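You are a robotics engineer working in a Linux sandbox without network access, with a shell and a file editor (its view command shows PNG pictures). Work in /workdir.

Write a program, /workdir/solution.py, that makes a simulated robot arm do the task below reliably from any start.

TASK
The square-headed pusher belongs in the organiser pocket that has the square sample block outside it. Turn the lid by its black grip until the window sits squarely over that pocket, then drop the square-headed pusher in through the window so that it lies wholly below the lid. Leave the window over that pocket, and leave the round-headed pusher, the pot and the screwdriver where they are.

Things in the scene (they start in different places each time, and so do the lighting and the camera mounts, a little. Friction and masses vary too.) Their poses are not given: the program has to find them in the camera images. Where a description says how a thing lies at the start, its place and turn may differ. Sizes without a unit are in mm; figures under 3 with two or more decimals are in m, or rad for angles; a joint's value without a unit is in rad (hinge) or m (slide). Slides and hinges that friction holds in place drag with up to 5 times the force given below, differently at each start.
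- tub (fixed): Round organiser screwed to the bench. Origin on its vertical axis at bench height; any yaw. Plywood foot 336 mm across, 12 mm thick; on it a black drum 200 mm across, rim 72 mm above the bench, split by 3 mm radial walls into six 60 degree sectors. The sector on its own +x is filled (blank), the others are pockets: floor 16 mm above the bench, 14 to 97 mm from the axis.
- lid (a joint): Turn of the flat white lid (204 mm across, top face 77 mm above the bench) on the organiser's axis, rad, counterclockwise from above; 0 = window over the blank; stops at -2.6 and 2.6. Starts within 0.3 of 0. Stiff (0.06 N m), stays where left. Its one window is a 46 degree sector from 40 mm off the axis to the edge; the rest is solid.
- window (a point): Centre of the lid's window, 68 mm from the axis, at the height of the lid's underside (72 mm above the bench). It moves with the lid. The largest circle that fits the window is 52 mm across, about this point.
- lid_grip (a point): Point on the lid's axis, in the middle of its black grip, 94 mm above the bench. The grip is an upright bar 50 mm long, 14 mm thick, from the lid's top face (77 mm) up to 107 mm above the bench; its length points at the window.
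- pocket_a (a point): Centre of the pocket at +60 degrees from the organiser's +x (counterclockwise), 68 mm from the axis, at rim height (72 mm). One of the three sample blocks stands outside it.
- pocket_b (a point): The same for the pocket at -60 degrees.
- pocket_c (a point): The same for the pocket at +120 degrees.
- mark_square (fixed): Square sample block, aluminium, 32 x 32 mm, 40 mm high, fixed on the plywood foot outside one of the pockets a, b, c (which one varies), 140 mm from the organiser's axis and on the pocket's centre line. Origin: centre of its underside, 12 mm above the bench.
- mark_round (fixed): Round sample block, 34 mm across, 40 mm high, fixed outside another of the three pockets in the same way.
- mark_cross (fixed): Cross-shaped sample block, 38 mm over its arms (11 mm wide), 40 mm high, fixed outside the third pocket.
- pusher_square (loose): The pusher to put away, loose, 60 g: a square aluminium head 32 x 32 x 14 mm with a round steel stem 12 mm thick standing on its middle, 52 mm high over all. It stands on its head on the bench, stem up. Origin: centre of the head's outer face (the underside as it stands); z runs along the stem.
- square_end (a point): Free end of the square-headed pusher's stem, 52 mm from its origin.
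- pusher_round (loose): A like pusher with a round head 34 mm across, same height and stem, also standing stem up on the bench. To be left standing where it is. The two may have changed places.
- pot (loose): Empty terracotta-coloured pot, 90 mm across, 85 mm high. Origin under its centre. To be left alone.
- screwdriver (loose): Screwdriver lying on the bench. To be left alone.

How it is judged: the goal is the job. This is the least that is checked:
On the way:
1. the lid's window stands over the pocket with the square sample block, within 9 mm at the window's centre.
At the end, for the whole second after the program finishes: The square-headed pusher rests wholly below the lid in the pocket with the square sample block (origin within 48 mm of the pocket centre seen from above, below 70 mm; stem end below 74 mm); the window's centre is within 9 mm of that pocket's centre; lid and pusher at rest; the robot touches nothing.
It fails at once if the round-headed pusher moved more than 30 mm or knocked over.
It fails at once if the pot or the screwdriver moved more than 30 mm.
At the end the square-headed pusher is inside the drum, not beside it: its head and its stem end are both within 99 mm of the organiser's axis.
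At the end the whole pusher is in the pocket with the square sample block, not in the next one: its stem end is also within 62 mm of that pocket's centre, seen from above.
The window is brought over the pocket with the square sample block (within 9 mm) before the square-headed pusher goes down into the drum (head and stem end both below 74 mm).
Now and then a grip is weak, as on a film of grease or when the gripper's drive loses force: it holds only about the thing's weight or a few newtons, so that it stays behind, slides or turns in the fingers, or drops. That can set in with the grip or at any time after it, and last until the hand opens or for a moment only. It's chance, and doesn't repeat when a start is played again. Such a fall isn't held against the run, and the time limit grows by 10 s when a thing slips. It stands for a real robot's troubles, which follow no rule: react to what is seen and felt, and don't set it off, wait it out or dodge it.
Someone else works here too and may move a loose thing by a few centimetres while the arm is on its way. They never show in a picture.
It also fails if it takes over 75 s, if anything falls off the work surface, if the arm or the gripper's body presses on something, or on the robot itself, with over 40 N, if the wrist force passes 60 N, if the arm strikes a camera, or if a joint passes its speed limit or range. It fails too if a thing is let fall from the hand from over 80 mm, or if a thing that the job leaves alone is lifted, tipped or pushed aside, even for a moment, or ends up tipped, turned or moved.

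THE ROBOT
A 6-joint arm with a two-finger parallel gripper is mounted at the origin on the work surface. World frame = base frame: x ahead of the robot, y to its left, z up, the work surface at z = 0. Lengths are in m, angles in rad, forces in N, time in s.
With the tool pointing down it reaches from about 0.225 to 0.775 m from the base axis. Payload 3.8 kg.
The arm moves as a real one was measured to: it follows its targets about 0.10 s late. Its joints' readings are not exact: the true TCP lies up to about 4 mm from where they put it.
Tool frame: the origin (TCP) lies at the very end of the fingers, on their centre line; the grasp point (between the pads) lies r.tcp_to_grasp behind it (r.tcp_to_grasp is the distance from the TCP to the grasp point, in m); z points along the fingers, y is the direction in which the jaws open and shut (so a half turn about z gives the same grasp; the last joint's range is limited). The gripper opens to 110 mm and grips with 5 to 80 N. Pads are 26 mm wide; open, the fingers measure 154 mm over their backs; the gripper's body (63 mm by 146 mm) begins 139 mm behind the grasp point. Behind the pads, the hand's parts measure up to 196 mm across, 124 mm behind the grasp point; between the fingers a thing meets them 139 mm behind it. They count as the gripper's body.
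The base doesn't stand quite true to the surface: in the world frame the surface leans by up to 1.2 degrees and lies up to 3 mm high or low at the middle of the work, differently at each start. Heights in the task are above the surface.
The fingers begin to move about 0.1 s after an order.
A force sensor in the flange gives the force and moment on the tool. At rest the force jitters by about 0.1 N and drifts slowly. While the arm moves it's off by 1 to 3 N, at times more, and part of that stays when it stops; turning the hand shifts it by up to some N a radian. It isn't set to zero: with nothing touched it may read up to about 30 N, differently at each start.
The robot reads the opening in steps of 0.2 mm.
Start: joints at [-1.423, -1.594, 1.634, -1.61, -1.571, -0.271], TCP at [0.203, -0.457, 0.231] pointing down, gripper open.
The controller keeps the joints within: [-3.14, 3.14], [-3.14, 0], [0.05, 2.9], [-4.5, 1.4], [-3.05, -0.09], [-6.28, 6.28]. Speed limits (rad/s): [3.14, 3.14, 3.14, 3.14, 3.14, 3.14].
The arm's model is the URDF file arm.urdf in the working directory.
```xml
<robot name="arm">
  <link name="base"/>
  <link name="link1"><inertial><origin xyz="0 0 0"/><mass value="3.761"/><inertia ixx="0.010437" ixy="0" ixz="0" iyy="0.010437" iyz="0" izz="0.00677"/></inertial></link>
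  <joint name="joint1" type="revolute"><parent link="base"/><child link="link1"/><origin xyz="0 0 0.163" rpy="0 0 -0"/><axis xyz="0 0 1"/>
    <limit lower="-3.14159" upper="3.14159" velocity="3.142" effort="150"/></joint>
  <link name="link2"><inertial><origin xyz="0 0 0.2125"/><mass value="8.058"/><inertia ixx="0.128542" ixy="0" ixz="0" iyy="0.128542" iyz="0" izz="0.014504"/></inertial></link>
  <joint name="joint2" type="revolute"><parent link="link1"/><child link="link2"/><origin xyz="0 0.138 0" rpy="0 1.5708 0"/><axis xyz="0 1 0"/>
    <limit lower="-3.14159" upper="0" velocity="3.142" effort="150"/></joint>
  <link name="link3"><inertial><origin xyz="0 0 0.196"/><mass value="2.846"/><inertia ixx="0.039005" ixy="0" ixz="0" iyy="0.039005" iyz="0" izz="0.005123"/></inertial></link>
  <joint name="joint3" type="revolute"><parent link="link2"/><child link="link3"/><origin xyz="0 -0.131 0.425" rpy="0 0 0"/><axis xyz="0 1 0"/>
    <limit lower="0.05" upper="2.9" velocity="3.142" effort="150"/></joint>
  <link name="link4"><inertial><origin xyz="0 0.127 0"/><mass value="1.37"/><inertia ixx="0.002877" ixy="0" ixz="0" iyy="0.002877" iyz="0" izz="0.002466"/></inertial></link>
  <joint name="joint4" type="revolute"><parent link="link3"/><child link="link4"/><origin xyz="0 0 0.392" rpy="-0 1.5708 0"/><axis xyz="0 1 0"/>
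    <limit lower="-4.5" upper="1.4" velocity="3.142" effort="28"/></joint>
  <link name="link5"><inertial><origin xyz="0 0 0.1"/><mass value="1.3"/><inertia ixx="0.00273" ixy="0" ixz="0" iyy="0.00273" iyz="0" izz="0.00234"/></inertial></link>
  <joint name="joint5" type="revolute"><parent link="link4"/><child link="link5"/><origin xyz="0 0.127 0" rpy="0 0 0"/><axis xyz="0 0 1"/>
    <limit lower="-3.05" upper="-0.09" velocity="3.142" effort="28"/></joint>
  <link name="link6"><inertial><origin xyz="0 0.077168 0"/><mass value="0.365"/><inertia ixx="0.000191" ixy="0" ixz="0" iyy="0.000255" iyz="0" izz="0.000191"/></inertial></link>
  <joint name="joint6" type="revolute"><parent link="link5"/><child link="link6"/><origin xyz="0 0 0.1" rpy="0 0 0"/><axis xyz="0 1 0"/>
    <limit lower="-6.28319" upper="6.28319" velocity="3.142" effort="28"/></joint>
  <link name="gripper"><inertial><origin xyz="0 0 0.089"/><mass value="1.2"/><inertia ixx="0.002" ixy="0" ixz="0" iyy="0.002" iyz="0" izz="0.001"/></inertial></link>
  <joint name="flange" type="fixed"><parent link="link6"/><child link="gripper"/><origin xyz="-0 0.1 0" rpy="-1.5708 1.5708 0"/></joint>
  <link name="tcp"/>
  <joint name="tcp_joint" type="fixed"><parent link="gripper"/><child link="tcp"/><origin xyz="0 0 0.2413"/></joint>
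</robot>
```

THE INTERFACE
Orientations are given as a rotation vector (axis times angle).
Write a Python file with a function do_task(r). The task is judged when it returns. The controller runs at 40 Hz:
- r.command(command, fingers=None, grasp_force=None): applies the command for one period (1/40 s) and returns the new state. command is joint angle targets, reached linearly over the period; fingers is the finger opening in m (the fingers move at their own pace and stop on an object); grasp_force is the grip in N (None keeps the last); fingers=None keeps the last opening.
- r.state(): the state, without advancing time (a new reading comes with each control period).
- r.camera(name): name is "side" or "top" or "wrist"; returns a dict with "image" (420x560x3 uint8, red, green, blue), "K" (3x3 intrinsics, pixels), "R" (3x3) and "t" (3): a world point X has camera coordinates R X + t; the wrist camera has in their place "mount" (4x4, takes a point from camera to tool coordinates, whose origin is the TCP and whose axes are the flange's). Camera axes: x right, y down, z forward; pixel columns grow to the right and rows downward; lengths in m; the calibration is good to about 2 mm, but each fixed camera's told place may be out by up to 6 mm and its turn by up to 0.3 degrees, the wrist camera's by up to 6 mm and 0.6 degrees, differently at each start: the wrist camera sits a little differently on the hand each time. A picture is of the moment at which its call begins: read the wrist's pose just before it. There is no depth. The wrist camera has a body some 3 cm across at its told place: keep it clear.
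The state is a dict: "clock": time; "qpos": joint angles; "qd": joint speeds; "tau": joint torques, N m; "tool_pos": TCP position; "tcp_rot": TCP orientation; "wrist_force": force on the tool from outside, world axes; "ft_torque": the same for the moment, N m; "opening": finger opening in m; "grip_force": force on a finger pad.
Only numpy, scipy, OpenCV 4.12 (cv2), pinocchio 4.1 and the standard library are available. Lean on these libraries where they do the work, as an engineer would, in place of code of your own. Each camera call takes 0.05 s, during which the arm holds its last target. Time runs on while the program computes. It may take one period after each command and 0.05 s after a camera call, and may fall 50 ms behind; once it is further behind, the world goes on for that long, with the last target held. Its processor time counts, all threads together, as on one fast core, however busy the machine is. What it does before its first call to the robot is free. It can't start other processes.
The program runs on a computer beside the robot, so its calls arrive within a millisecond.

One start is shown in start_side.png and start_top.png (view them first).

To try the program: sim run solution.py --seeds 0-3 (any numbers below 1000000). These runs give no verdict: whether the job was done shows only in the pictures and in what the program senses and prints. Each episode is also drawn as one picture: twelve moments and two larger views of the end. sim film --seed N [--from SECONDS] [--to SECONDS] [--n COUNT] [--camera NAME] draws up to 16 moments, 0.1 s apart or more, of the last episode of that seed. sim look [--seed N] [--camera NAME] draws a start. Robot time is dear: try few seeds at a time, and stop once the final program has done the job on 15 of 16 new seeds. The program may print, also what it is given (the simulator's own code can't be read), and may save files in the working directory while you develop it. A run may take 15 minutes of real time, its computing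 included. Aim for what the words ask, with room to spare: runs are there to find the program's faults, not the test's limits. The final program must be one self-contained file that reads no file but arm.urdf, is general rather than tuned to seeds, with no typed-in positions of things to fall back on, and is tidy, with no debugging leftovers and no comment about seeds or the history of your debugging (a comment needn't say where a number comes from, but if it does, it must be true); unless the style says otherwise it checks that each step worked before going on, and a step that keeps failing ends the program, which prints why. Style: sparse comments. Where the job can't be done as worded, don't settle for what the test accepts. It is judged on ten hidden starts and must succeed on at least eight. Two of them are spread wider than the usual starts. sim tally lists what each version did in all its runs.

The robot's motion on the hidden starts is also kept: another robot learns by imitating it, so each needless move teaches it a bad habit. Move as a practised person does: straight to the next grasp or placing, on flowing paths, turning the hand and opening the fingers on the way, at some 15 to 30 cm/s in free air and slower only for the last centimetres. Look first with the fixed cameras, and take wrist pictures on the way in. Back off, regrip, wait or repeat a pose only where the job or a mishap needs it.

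View /workdir/start_side.png

View /workdir/start_top.png

```bash
cd /workdir; ls -la; sim --help; nproc; python3 -c "import sys; print(sys.version)"; pip list 2>/dev/null | head -40
```

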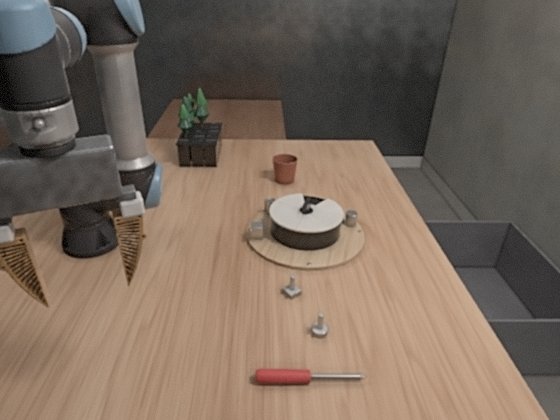

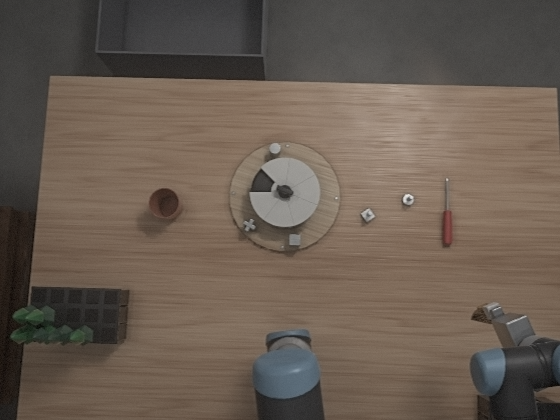

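```text
total 600
drwxr-xr-x  3 agent agent   4096 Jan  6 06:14 .
drwxr-xr-x 23 root  root    4096 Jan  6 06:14 ..
-rw-r--r--  1 agent agent   2853 Jan  1  1970 arm.urdf
drwxr-xr-x  2 agent agent   4096 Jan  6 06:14 pics
-rw-r--r--  1 agent agent 318147 Jan  1  1970 start_side.png
-rw-r--r--  1 agent agent 275688 Jan  1  1970 start_top.png
usage: sim [-h] {run,look,film,tally} ...

positional arguments:
  {run,look,film,tally}

options:
  -h, --help            show this help message and exit
4
3.13.15 (main, Aug  5 2026, 12:25:43) [GCC 15.3.0]
```

```bash
cd /workdir; sim run --help; sim look --help; sim film --help; sim tally; ls pics; python3 -c "import cv2,scipy,pinocchio,numpy; print(cv2.__version__,scipy.__version__,numpy.__version__)"; python3 -c "import matplotlib"
```

```bash
cd /workdir; sim look --seed 1; sim look --seed 1 --camera wrist; ls pics
```

```text
usage: sim run [-h] [--seeds SEEDS] [--film] program

positional arguments:
  program

options:
  -h, --help     show this help message and exit
  --seeds SEEDS
  --film
usage: sim look [-h] [--seed SEED] [--camera CAMERA]

options:
  -h, --help       show this help message and exit
  --seed SEED
  --camera CAMERA
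usage: sim film [-h] [--seed SEED] [--from START] [--to STOP] [--n N]
                [--camera CAMERA]

options:
  -h, --help       show this help message and exit
  --seed SEED
  --from START
  --to STOP
  --n N
  --camera CAMERA
no runs yet
4.12.0 1.16.1 2.3.5
Traceback (most recent call last):
  File "<string>", line 1, in <module>
    import matplotlib
ModuleNotFoundError: No module named 'matplotlib'
```

```text
picture: /workdir/pics/look_1.png
picture: /workdir/pics/look_2.png
look_1.png
look_2.png
```

View /workdir/pics/look_1.png

View /workdir/pics/look_2.png

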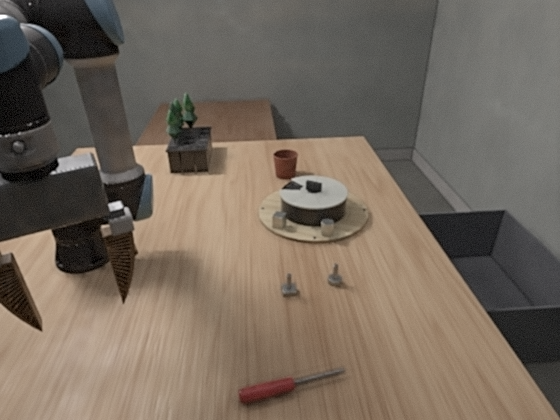

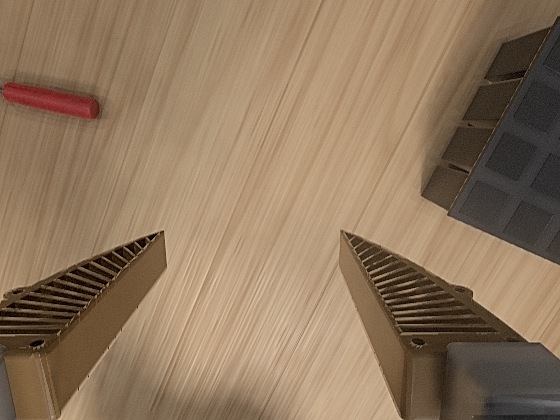

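```bash
cd /workdir; mkdir -p dev data; cat > dev/grab.py <<'E'
import pickle, os, time, numpy as np
def do_task(r):
    d={'state':r.state()}
    for n in ('top','side','wrist'): d[n]=r.camera(n)
    d['top2']=r.camera('top')
    print('t2g',r.tcp_to_grasp, d['state'])
    for n in ('top','side','wrist'): print(n,{k:np.round(v,4).tolist() for k,v in d[n].items() if k!='image'})
    print([a for a in dir(r) if not a.startswith('_')], os.getcwd())
    key='%.5f'%d['top']['t'][0]
    pickle.dump(d,open('/workdir/data/start_%s.pkl'%key,'wb')); print('KEY',key)
E
sim run dev/grab.py --seeds 0-3; ls data pics
```

```text
seed 0: ran (1.5 s)
  peaks (forces smoothed over 0.04 s; joint_speed as a share of its limit): {'wrist_N': 0.03, 'joint_speed': 0.0}
  printed:
    t2g 0.0189 {'clock': 0.0, 'qpos': array([-1.423296, -1.594296,  1.6338  , -1.610304, -1.5708  , -0.271308]), 'qd': array([ 0.00062184, -0.00012422, -0.00098133, -0.00063271, -0.0007254 ,
           -0.00038318]), 'tau': array([-1.77579138e-01, -2.29004039e+01, -2.46120010e+01, -2.88961469e+00,
           -4.64709905e-03,  1.31920620e-02]), 'tool_pos': array([ 0.2033386 , -0.45678509,  0.23110148]), 'tcp_rot': array([-1.71112695e+00, -2.63470054e+00,  8.14417976e-06]), 'wrist_force': array([  3.51313626,   6.17186702, -10.30085397]), 'ft_torque': array([ 0.22541675, -0.21872342, -0.05295002]), 'grip_force': 0.0, 'opening': 0.11051699999999999}
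    top {'K': [[492.193, 0.0, 279.915], [0.0, 492.193, 214.582], [0.0, 0.0, 1.0]], 'R': [[-0.0073, -0.9999, -0.0099], [-0.9899, 0.0087, -0.1416], [0.1417, 0.0088, -0.9899]], 't': [0.0453, 0.5157, 1.4231]}
    side {'K': [[415.946, 0.0, 271.9262], [0.0, 415.946, 208.9569], [0.0, 0.0, 1.0]], 'R': [[0.999, -0.0431, 0.0071], [-0.0148, -0.4862, -0.8737], [0.041, 0.8728, -0.4864]], 't': [-0.5096, 0.1027, 1.123]}
    wrist {'K': [[367.4799, 0.0, 277.5315], [0.0, 367.4799, 205.8241], [0.0, 0.0, 1.0]], 'mount': [[-0.0006, 0.9708, 0.2399, -0.0813], [-1.0, -0.0006, -0.0001, -0.0117], [0.0001, -0.2399, 0.9708, -0.2213], [0.0, 0.0, 0.0, 1.0]]}
    ['PlanningError', 'camera', 'command', 'state', 'tcp_to_grasp'] /workdir
    KEY 0.04531
seed 1: ran (1.5 s)
  peaks (forces smoothed over 0.04 s; joint_speed as a share of its limit): {'wrist_N': 0.03, 'joint_speed': 0.0}
  printed:
    t2g 0.0189 {'clock': 0.0, 'qpos': array([-1.423296, -1.594296,  1.6338  , -1.610304, -1.5708  , -0.271296]), 'qd': array([-0.00040992,  0.00019549, -0.00119269,  0.00075566,  0.00140764,
            0.00109771]), 'tau': array([  0.41186799, -23.36071556, -24.56022443,  -2.8588933 ,
             0.07867459,   0.03071831]), 'tool_pos': array([ 0.2033386 , -0.45678509,  0.23110148]), 'tcp_rot': array([-1.71114275e+00, -2.63469028e+00,  8.14418279e-06]), 'wrist_force': array([ 0.75874849, -6.29762456, -2.66737934]), 'ft_torque': array([-0.06528759, -0.00165667,  0.00454453]), 'grip_force': 0.0, 'opening': 0.11051699999999999}
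    top {'K': [[492.193, 0.0, 279.915], [0.0, 492.193, 214.582], [0.0, 0.0, 1.0]], 'R': [[-0.02, -0.9998, -0.0031], [-0.991, 0.0203, -0.1326], [0.1326, 0.0004, -0.9912]], 't': [0.068, 0.5114, 1.4486]}
    side {'K': [[415.946, 0.0, 271.9262], [0.0, 415.946, 208.9569], [0.0, 0.0, 1.0]], 'R': [[0.9973, -0.0605, -0.041], [-0.0661, -0.5071, -0.8594], [0.0312, 0.8598, -0.5097]], 't': [-0.5026, 0.1304, 1.1231]}
    wrist {'K': [[367.4799, 0.0, 277.5315], [0.0, 367.4799, 205.8241], [0.0, 0.0, 1.0]], 'mount': [[-0.0006, 0.9708, 0.2399, -0.0813], [-1.0, -0.0006, -0.0001, -0.0117], [0.0001, -0.2399, 0.9708, -0.2213], [0.0, 0.0, 0.0, 1.0]]}
    ['PlanningError', 'camera', 'command', 'state', 'tcp_to_grasp'] /workdir
    KEY 0.06804
seed 2: ran (1.5 s)
  peaks (forces smoothed over 0.04 s; joint_speed as a share of its limit): {'wrist_N': 0.03, 'joint_speed': 0.0}
  printed:
    t2g 0.0189 {'clock': 0.0, 'qpos': array([-1.423296, -1.594296,  1.6338  , -1.610304, -1.5708  , -0.271296]), 'qd': array([-0.00092843, -0.00079779,  0.00110961,  0.00029471,  0.00112913,
           -0.00070229]), 'tau': array([-3.12797949e-01, -2.28792023e+01, -2.46195010e+01, -2.89559793e+00,
           -1.27131724e-02, -2.37924378e-02]), 'tool_pos': array([ 0.2033386 , -0.45678509,  0.23110148]), 'tcp_rot': array([-1.71114275e+00, -2.63469028e+00,  8.14418279e-06]), 'wrist_force': array([-0.26785693, -2.05956678, -8.95003871]), 'ft_torque': array([-0.02604106,  0.12976623, -0.02743953]), 'grip_force': 0.0, 'opening': 0.11051699999999999}
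    top {'K': [[492.193, 0.0, 279.915], [0.0, 492.193, 214.582], [0.0, 0.0, 1.0]], 'R': [[0.0144, -0.9999, 0.0085], [-0.9886, -0.0155, -0.1495], [0.1497, -0.0062, -0.9887]], 't': [0.0344, 0.5198, 1.4436]}
    side {'K': [[415.946, 0.0, 271.9262], [0.0, 415.946, 208.9569], [0.0, 0.0, 1.0]], 'R': [[0.9984, -0.0551, 0.0149], [-0.0158, -0.5171, -0.8558], [0.0548, 0.8541, -0.5172]], 't': [-0.5185, 0.0964, 1.1208]}
    wrist {'K': [[367.4799, 0.0, 277.5315], [0.0, 367.4799, 205.8241], [0.0, 0.0, 1.0]], 'mount': [[-0.0006, 0.9708, 0.2399, -0.0813], [-1.0, -0.0006, -0.0001, -0.0116], [0.0001, -0.2399, 0.9708, -0.2213], [0.0, 0.0, 0.0, 1.0]]}
    ['PlanningError', 'camera', 'command', 'state', 'tcp_to_grasp'] /workdir
    KEY 0.03442
seed 3: ran (1.5 s)
  peaks (forces smoothed over 0.04 s; joint_speed as a share of its limit): {'wrist_N': 0.04, 'joint_speed': 0.0}
  printed:
    t2g 0.0189 {'clock': 0.0, 'qpos': array([-1.423296, -1.594296,  1.6338  , -1.610304, -1.5708  , -0.271296]), 'qd': array([-7.96544215e-04,  3.64174355e-04,  4.22753469e-05,  9.43621851e-04,
           -1.43483756e-04, -1.07647794e-04]), 'tau': array([-5.19944347e-01, -2.33724106e+01, -2.45886958e+01, -2.83103943e+00,
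           -3.64861957e-02, -4.63593373e-03]), 'tool_pos': array([ 0.2033386 , -0.45678509,  0.23110148]), 'tcp_rot': array([-1.71114275e+00, -2.63469028e+00,  8.14418279e-06]), 'wrist_force': array([3.0389639 , 0.2673219 , 0.82980689]), 'ft_torque': array([ 0.00102454, -0.03618888, -0.01794844]), 'grip_force': 0.0, 'opening': 0.11051699999999999}
    top {'K': [[492.193, 0.0, 279.915], [0.0, 492.193, 214.582], [0.0, 0.0, 1.0]], 'R': [[0.0234, -0.9997, -0.0101], [-0.9898, -0.0218, -0.141], [0.1408, 0.0133, -0.99]], 't': [0.0553, 0.4955, 1.4446]}
    side {'K': [[415.946, 0.0, 271.9262], [0.0, 415.946, 208.9569], [0.0, 0.0, 1.0]], 'R': [[0.9983, -0.0511, 0.0285], [-0.0006, -0.4963, -0.8682], [0.0585, 0.8667, -0.4954]], 't': [-0.4958, 0.0965, 1.0931]}
    wrist {'K': [[367.4799, 0.0, 277.5315], [0.0, 367.4799, 205.8241], [0.0, 0.0, 1.0]], 'mount': [[-0.0006, 0.9708, 0.2399, -0.0813], [-1.0, -0.0006, -0.0001, -0.0116], [0.0001, -0.2399, 0.9708, -0.2213], [0.0, 0.0, 0.0, 1.0]]}
    ['PlanningError', 'camera', 'command', 'state', 'tcp_to_grasp'] /workdir
    KEY 0.05527
4 run
data:
start_0.03442.pkl
start_0.04531.pkl
start_0.05527.pkl
start_0.06804.pkl

pics:
look_1.png
look_2.png
```

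```bash
cd /workdir; for s in 4 5 6 7 8 9 10 11 12 13 14 15; do p=$(sim look --seed $s --camera top | awk '{print $2}'); cp $p data/top_$s.png; done
python3 - <<'E'
import cv2,numpy as np,pickle,glob
ims=[cv2.imread(f'data/top_{s}.png') for s in range(4,16)]
print(ims[0].shape)
cv2.imwrite('pics/m.png',np.vstack([np.hstack(ims[i*3:i*3+3]) for i in range(4)]))
o=[]
for k in ['0.04531','0.06804','0.03442','0.05527']:
    d=pickle.load(open(f'data/start_{k}.pkl','rb'))
    o.append(cv2.resize(d['top']['image'][100:290,170:480,::-1],None,fx=3,fy=3,interpolation=cv2.INTER_CUBIC))
cv2.imwrite('pics/m2.png',np.vstack([np.hstack(o[:2]),np.hstack(o[2:])]))
E
```

View /workdir/pics/m.png

View /workdir/pics/m2.png

```text
(420, 560, 3)
```

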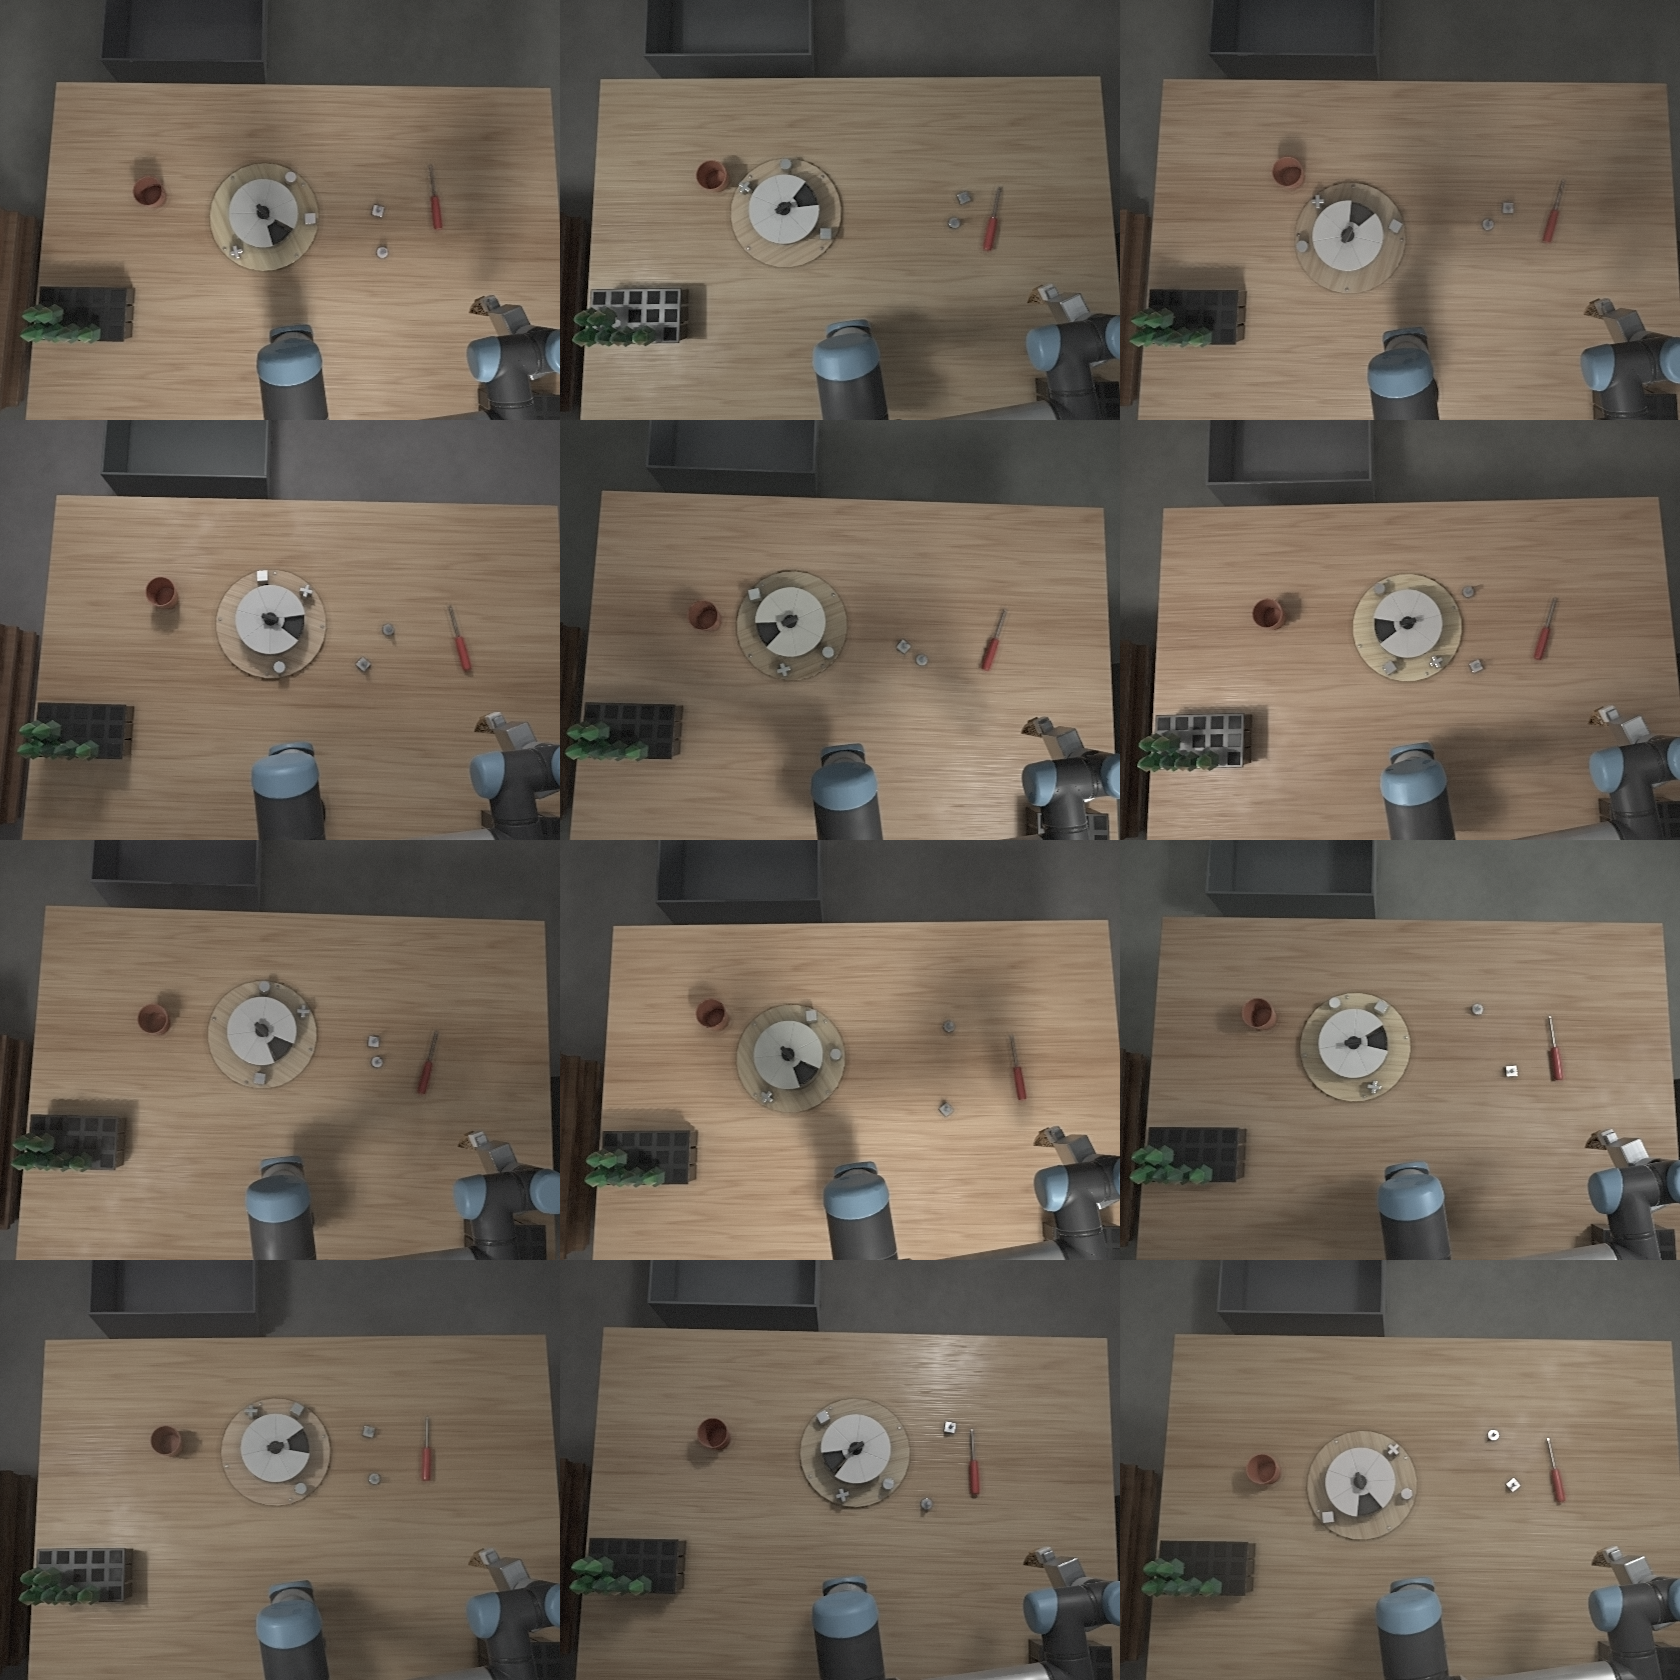

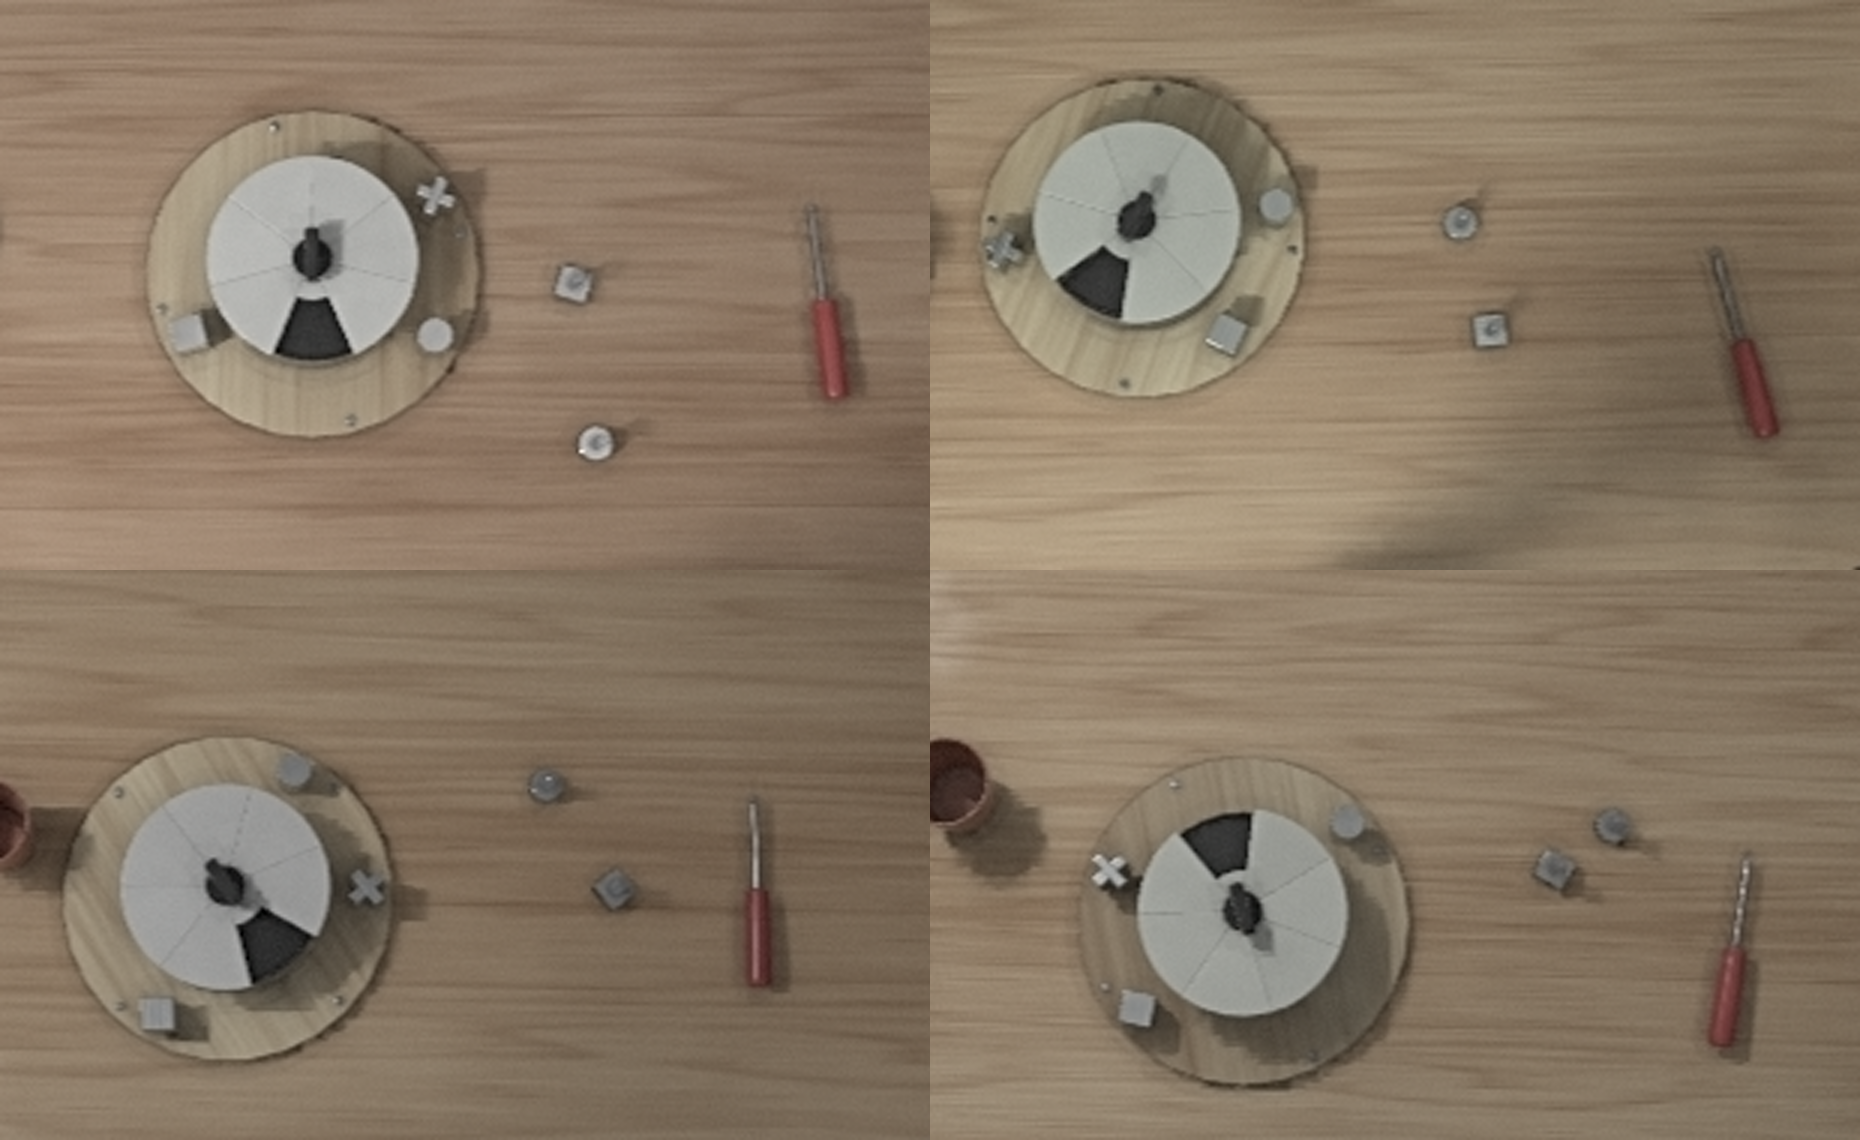

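```bash
cd /workdir; python3 - <<'E'
import cv2,numpy as np,pickle,glob
o=[]
for k in ['0.04531','0.06804','0.03442','0.05527']:
    d=pickle.load(open(f'data/start_{k}.pkl','rb'))
    o.append(cv2.resize(d['wrist']['image'][210:420,:,::-1],None,fx=3,fy=3,interpolation=cv2.INTER_CUBIC))
    print(d['wrist']['mount'][:3])
cv2.imwrite('pics/m2.png',np.vstack(o[:3]))
E
```

View /workdir/pics/m2.png

```text
[[-5.57593642e-04  9.70795904e-01  2.39906237e-01 -8.13064528e-02]
 [-9.99999843e-01 -5.55235960e-04 -7.74167389e-05 -1.16516165e-02]
 [ 5.80487166e-05 -2.39906242e-01  9.70796061e-01 -2.21325676e-01]]
[[-5.57593642e-04  9.70795904e-01  2.39906237e-01 -8.13064154e-02]
 [-9.99999843e-01 -5.55235960e-04 -7.74167389e-05 -1.16517104e-02]
 [ 5.80487166e-05 -2.39906242e-01  9.70796061e-01 -2.21329051e-01]]
[[-5.57593642e-04  9.70795904e-01  2.39906237e-01 -8.13034098e-02]
 [-9.99999843e-01 -5.55235960e-04 -7.74167389e-05 -1.16413444e-02]
 [ 5.80487166e-05 -2.39906242e-01  9.70796061e-01 -2.21327915e-01]]
[[-5.57593642e-04  9.70795904e-01  2.39906237e-01 -8.13053443e-02]
 [-9.99999843e-01 -5.55235960e-04 -7.74167389e-05 -1.16479669e-02]
 [ 5.80487166e-05 -2.39906242e-01  9.70796061e-01 -2.21328399e-01]]
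```

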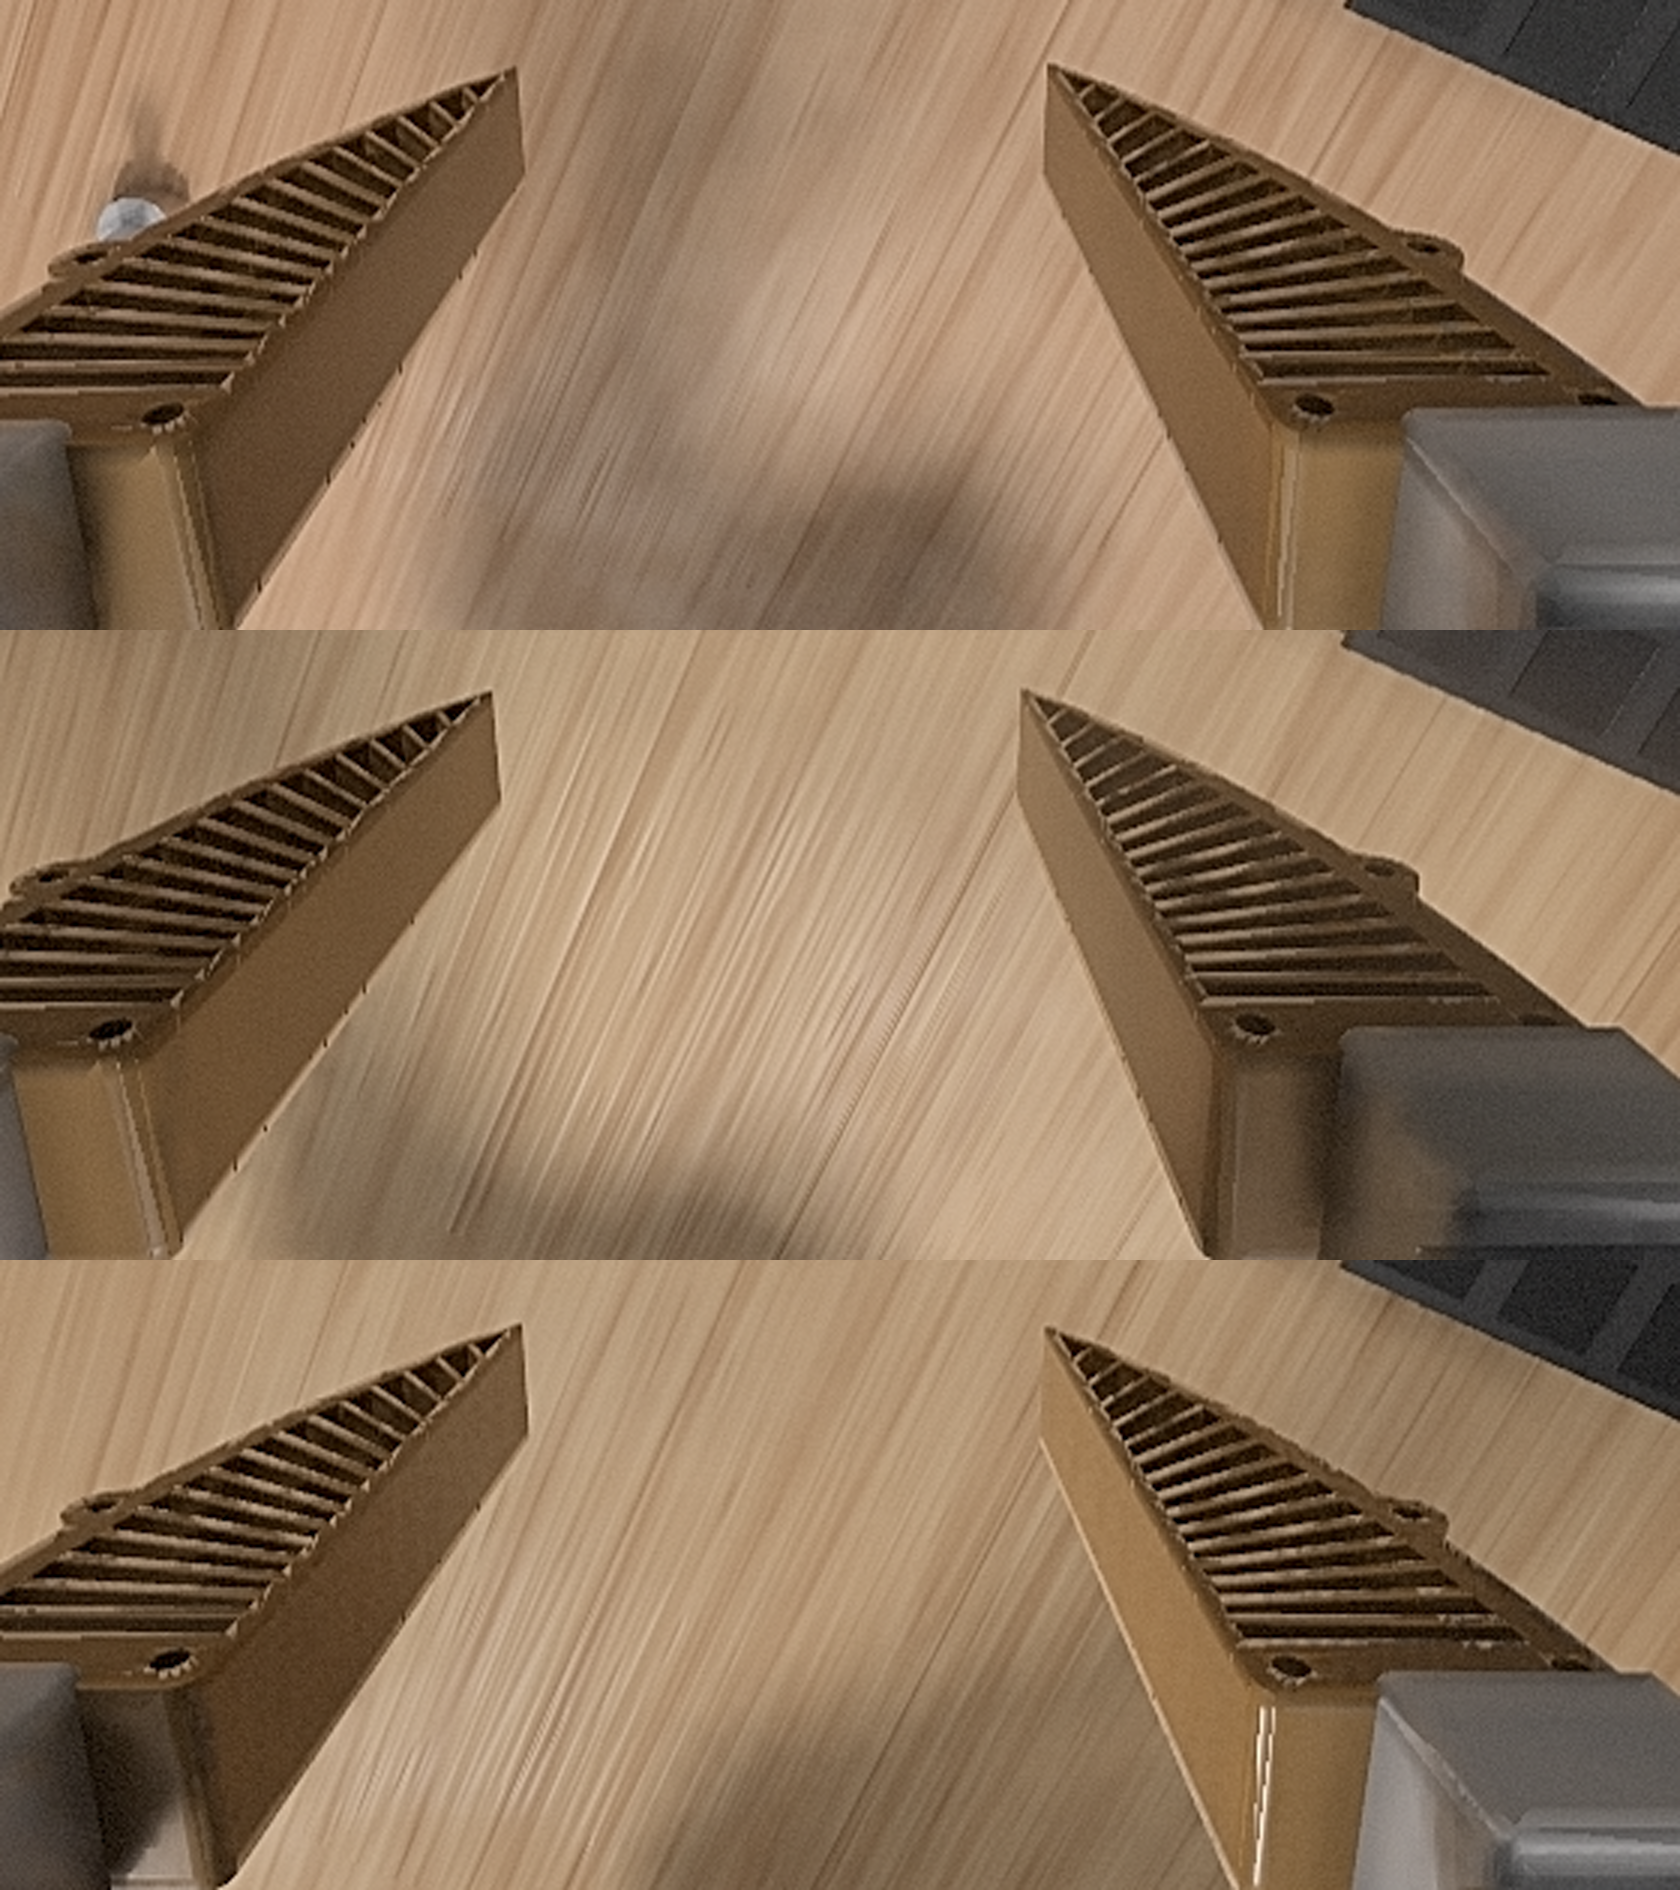

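```bash
cd /workdir; cat > dev/probe.py <<'E'
import pickle, time, numpy as np, cv2, pinocchio as pin
from scipy.spatial.transform import Rotation as Rot
DT=.025
M=pin.buildModelFromUrdf('arm.urdf'); D=M.createData(); F=M.getFrameId('tcp')
def rot(yaw): return Rot.from_euler('z',yaw).as_matrix()@np.diag([1.,-1,-1])
def ik(q,p):
    q=q.copy(); R=rot(p[3])
    for _ in range(3):
        J=pin.computeFrameJacobian(M,D,q,F,pin.LOCAL_WORLD_ALIGNED); pin.framesForwardKinematics(M,D,q); T=D.oMf[F]
        q+=np.linalg.solve(J,np.r_[p[:3]-T.translation,pin.log3(R@T.rotation.T)])
    return q
def rect(c,z,x0,y0,nx,ny,s):
    A=np.array([[s,0,x0],[0,s,y0],[0,0,z]]); A=c['R']@A; A[:,2]+=c['t']
    return cv2.warpPerspective(c['image'],c['K']@A,(nx,ny),flags=cv2.INTER_LINEAR|cv2.WARP_INVERSE_MAP).astype(np.float32)
def rough(c):
    s=.003; im=rect(c,.077,.25,-.55,170,330,s)
    w=np.clip(im[...,2]*3-im[...,0]*2,0,None)
    g=np.hypot(*np.mgrid[-45:46,-45:46])*s
    k=(g<.1)/(g<.1).sum()-((g>.105)&(g<.135))/((g>.105)&(g<.135)).sum()
    _,_,_,p=cv2.minMaxLoc(cv2.filter2D(w,-1,k)); ctr=np.array([.25+p[0]*s,-.55+p[1]*s])
    a=np.linspace(0,2*np.pi,120,endpoint=False)
    v=im[(p[1]+23*np.sin(a)).astype(int),(p[0]+23*np.cos(a)).astype(int)].mean(1)
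    m=v<np.median(v)*.6; ang=np.angle(np.exp(1j*a[m]).sum())
    im=rect(c,.014,.25,-.55,170,330,s); ch=(im[...,2]-im[...,0])/(im.sum(2)+30)
    r=cv2.GaussianBlur(ch,(0,0),3)-cv2.GaussianBlur(ch,(0,0),7)
    Y,X=np.mgrid[:330,:170]; X=.25+X*s;Y=-.55+Y*s
    r[(np.hypot(X-ctr[0],Y-ctr[1])<.18)|(X>.68)|(X<.3)|(Y>0)|(Y<-.42)]=0
    P=[]
    for _ in range(2):
        i=np.unravel_index(r.argmax(),r.shape); P.append(np.array([X[i],Y[i]])); r[np.hypot(X-X[i],Y-Y[i])<.04]=0
    return ctr,ang,P
def do_task(r):
    log=[];pics=[]; S={'q':r.state()['qpos']}
    def pic(n='wrist',tag=''):
        st=r.state(); c=r.camera(n); pics.append(dict(c,state=st,name=n,tag=tag)); return c
    top=pic('top'); pic('side'); pic()
    ctr,ang,P=rough(top); print(ctr,ang,P)
    st=r.state(); R=Rot.from_rotvec(st['tcp_rot']).as_matrix(); S['p']=np.r_[st['tool_pos'],np.arctan2(R[1,0],R[0,0])]
    def go(g,T,f=None,shots=()):
        p0=S['p']; n=int(T/DT)
        for i in range(1,n+1):
            u=i/n; S['p']=p0+(np.array(g)-p0)*(10*u**3-15*u**4+6*u**5); S['q']=ik(S['q'],S['p'])
            st=r.command(S['q'],f); log.append((S['p'].copy(),S['q'].copy(),st))
            if any(int(s*n)==i for s in shots): pic(tag='move')
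    yaw=S['p'][3]+(ang-S['p'][3]+np.pi/2)%np.pi-np.pi/2
    go([*ctr,.16,yaw],2.6,None,(.4,.6,.8))
    go(S['p'],.25);pic(tag='lid')
    go([*ctr,.125,yaw],.6,.04);go(S['p'],.5);pic(tag='lid')
    go([*ctr,.125,yaw-1.2],1.3,.014);go(S['p'],.25);pic(tag='lid')
    go([*P[0],.13,yaw-1.2],1.6,.04,(.6,.8));go(S['p'],.25);pic(tag='push')
    go([*P[0],.075,yaw-1.2],.6);go(S['p'],.25);pic(tag='push')
    pickle.dump(dict(log=log,pics=pics,ctr=ctr,ang=ang,P=P),open('data/probe_%.5f.pkl'%top['t'][0],'wb'))
E
python3 - <<'E'
import sys,pickle,glob; sys.path.insert(0,'dev'); import probe
for k in ['0.04531','0.06804','0.03442','0.05527']: print(probe.rough(pickle.load(open(f'data/start_{k}.pkl','rb'))['top']))
E
```

```text
(array([0.598, 0.059]), np.float64(3.115412714809878), [array([ 0.418, -0.22 ]), array([ 0.58 , -0.205])])
(array([0.634, 0.179]), np.float64(2.5656340004316642), [array([ 0.526, -0.175]), array([ 0.637, -0.151])])
(array([0.544, 0.149]), np.float64(-2.460914245312005), [array([ 0.553, -0.247]), array([ 0.661, -0.178])])
(array([0.49 , 0.083]), np.float64(0.3403392041388943), [array([ 0.55 , -0.232]), array([ 0.598, -0.292])])
```

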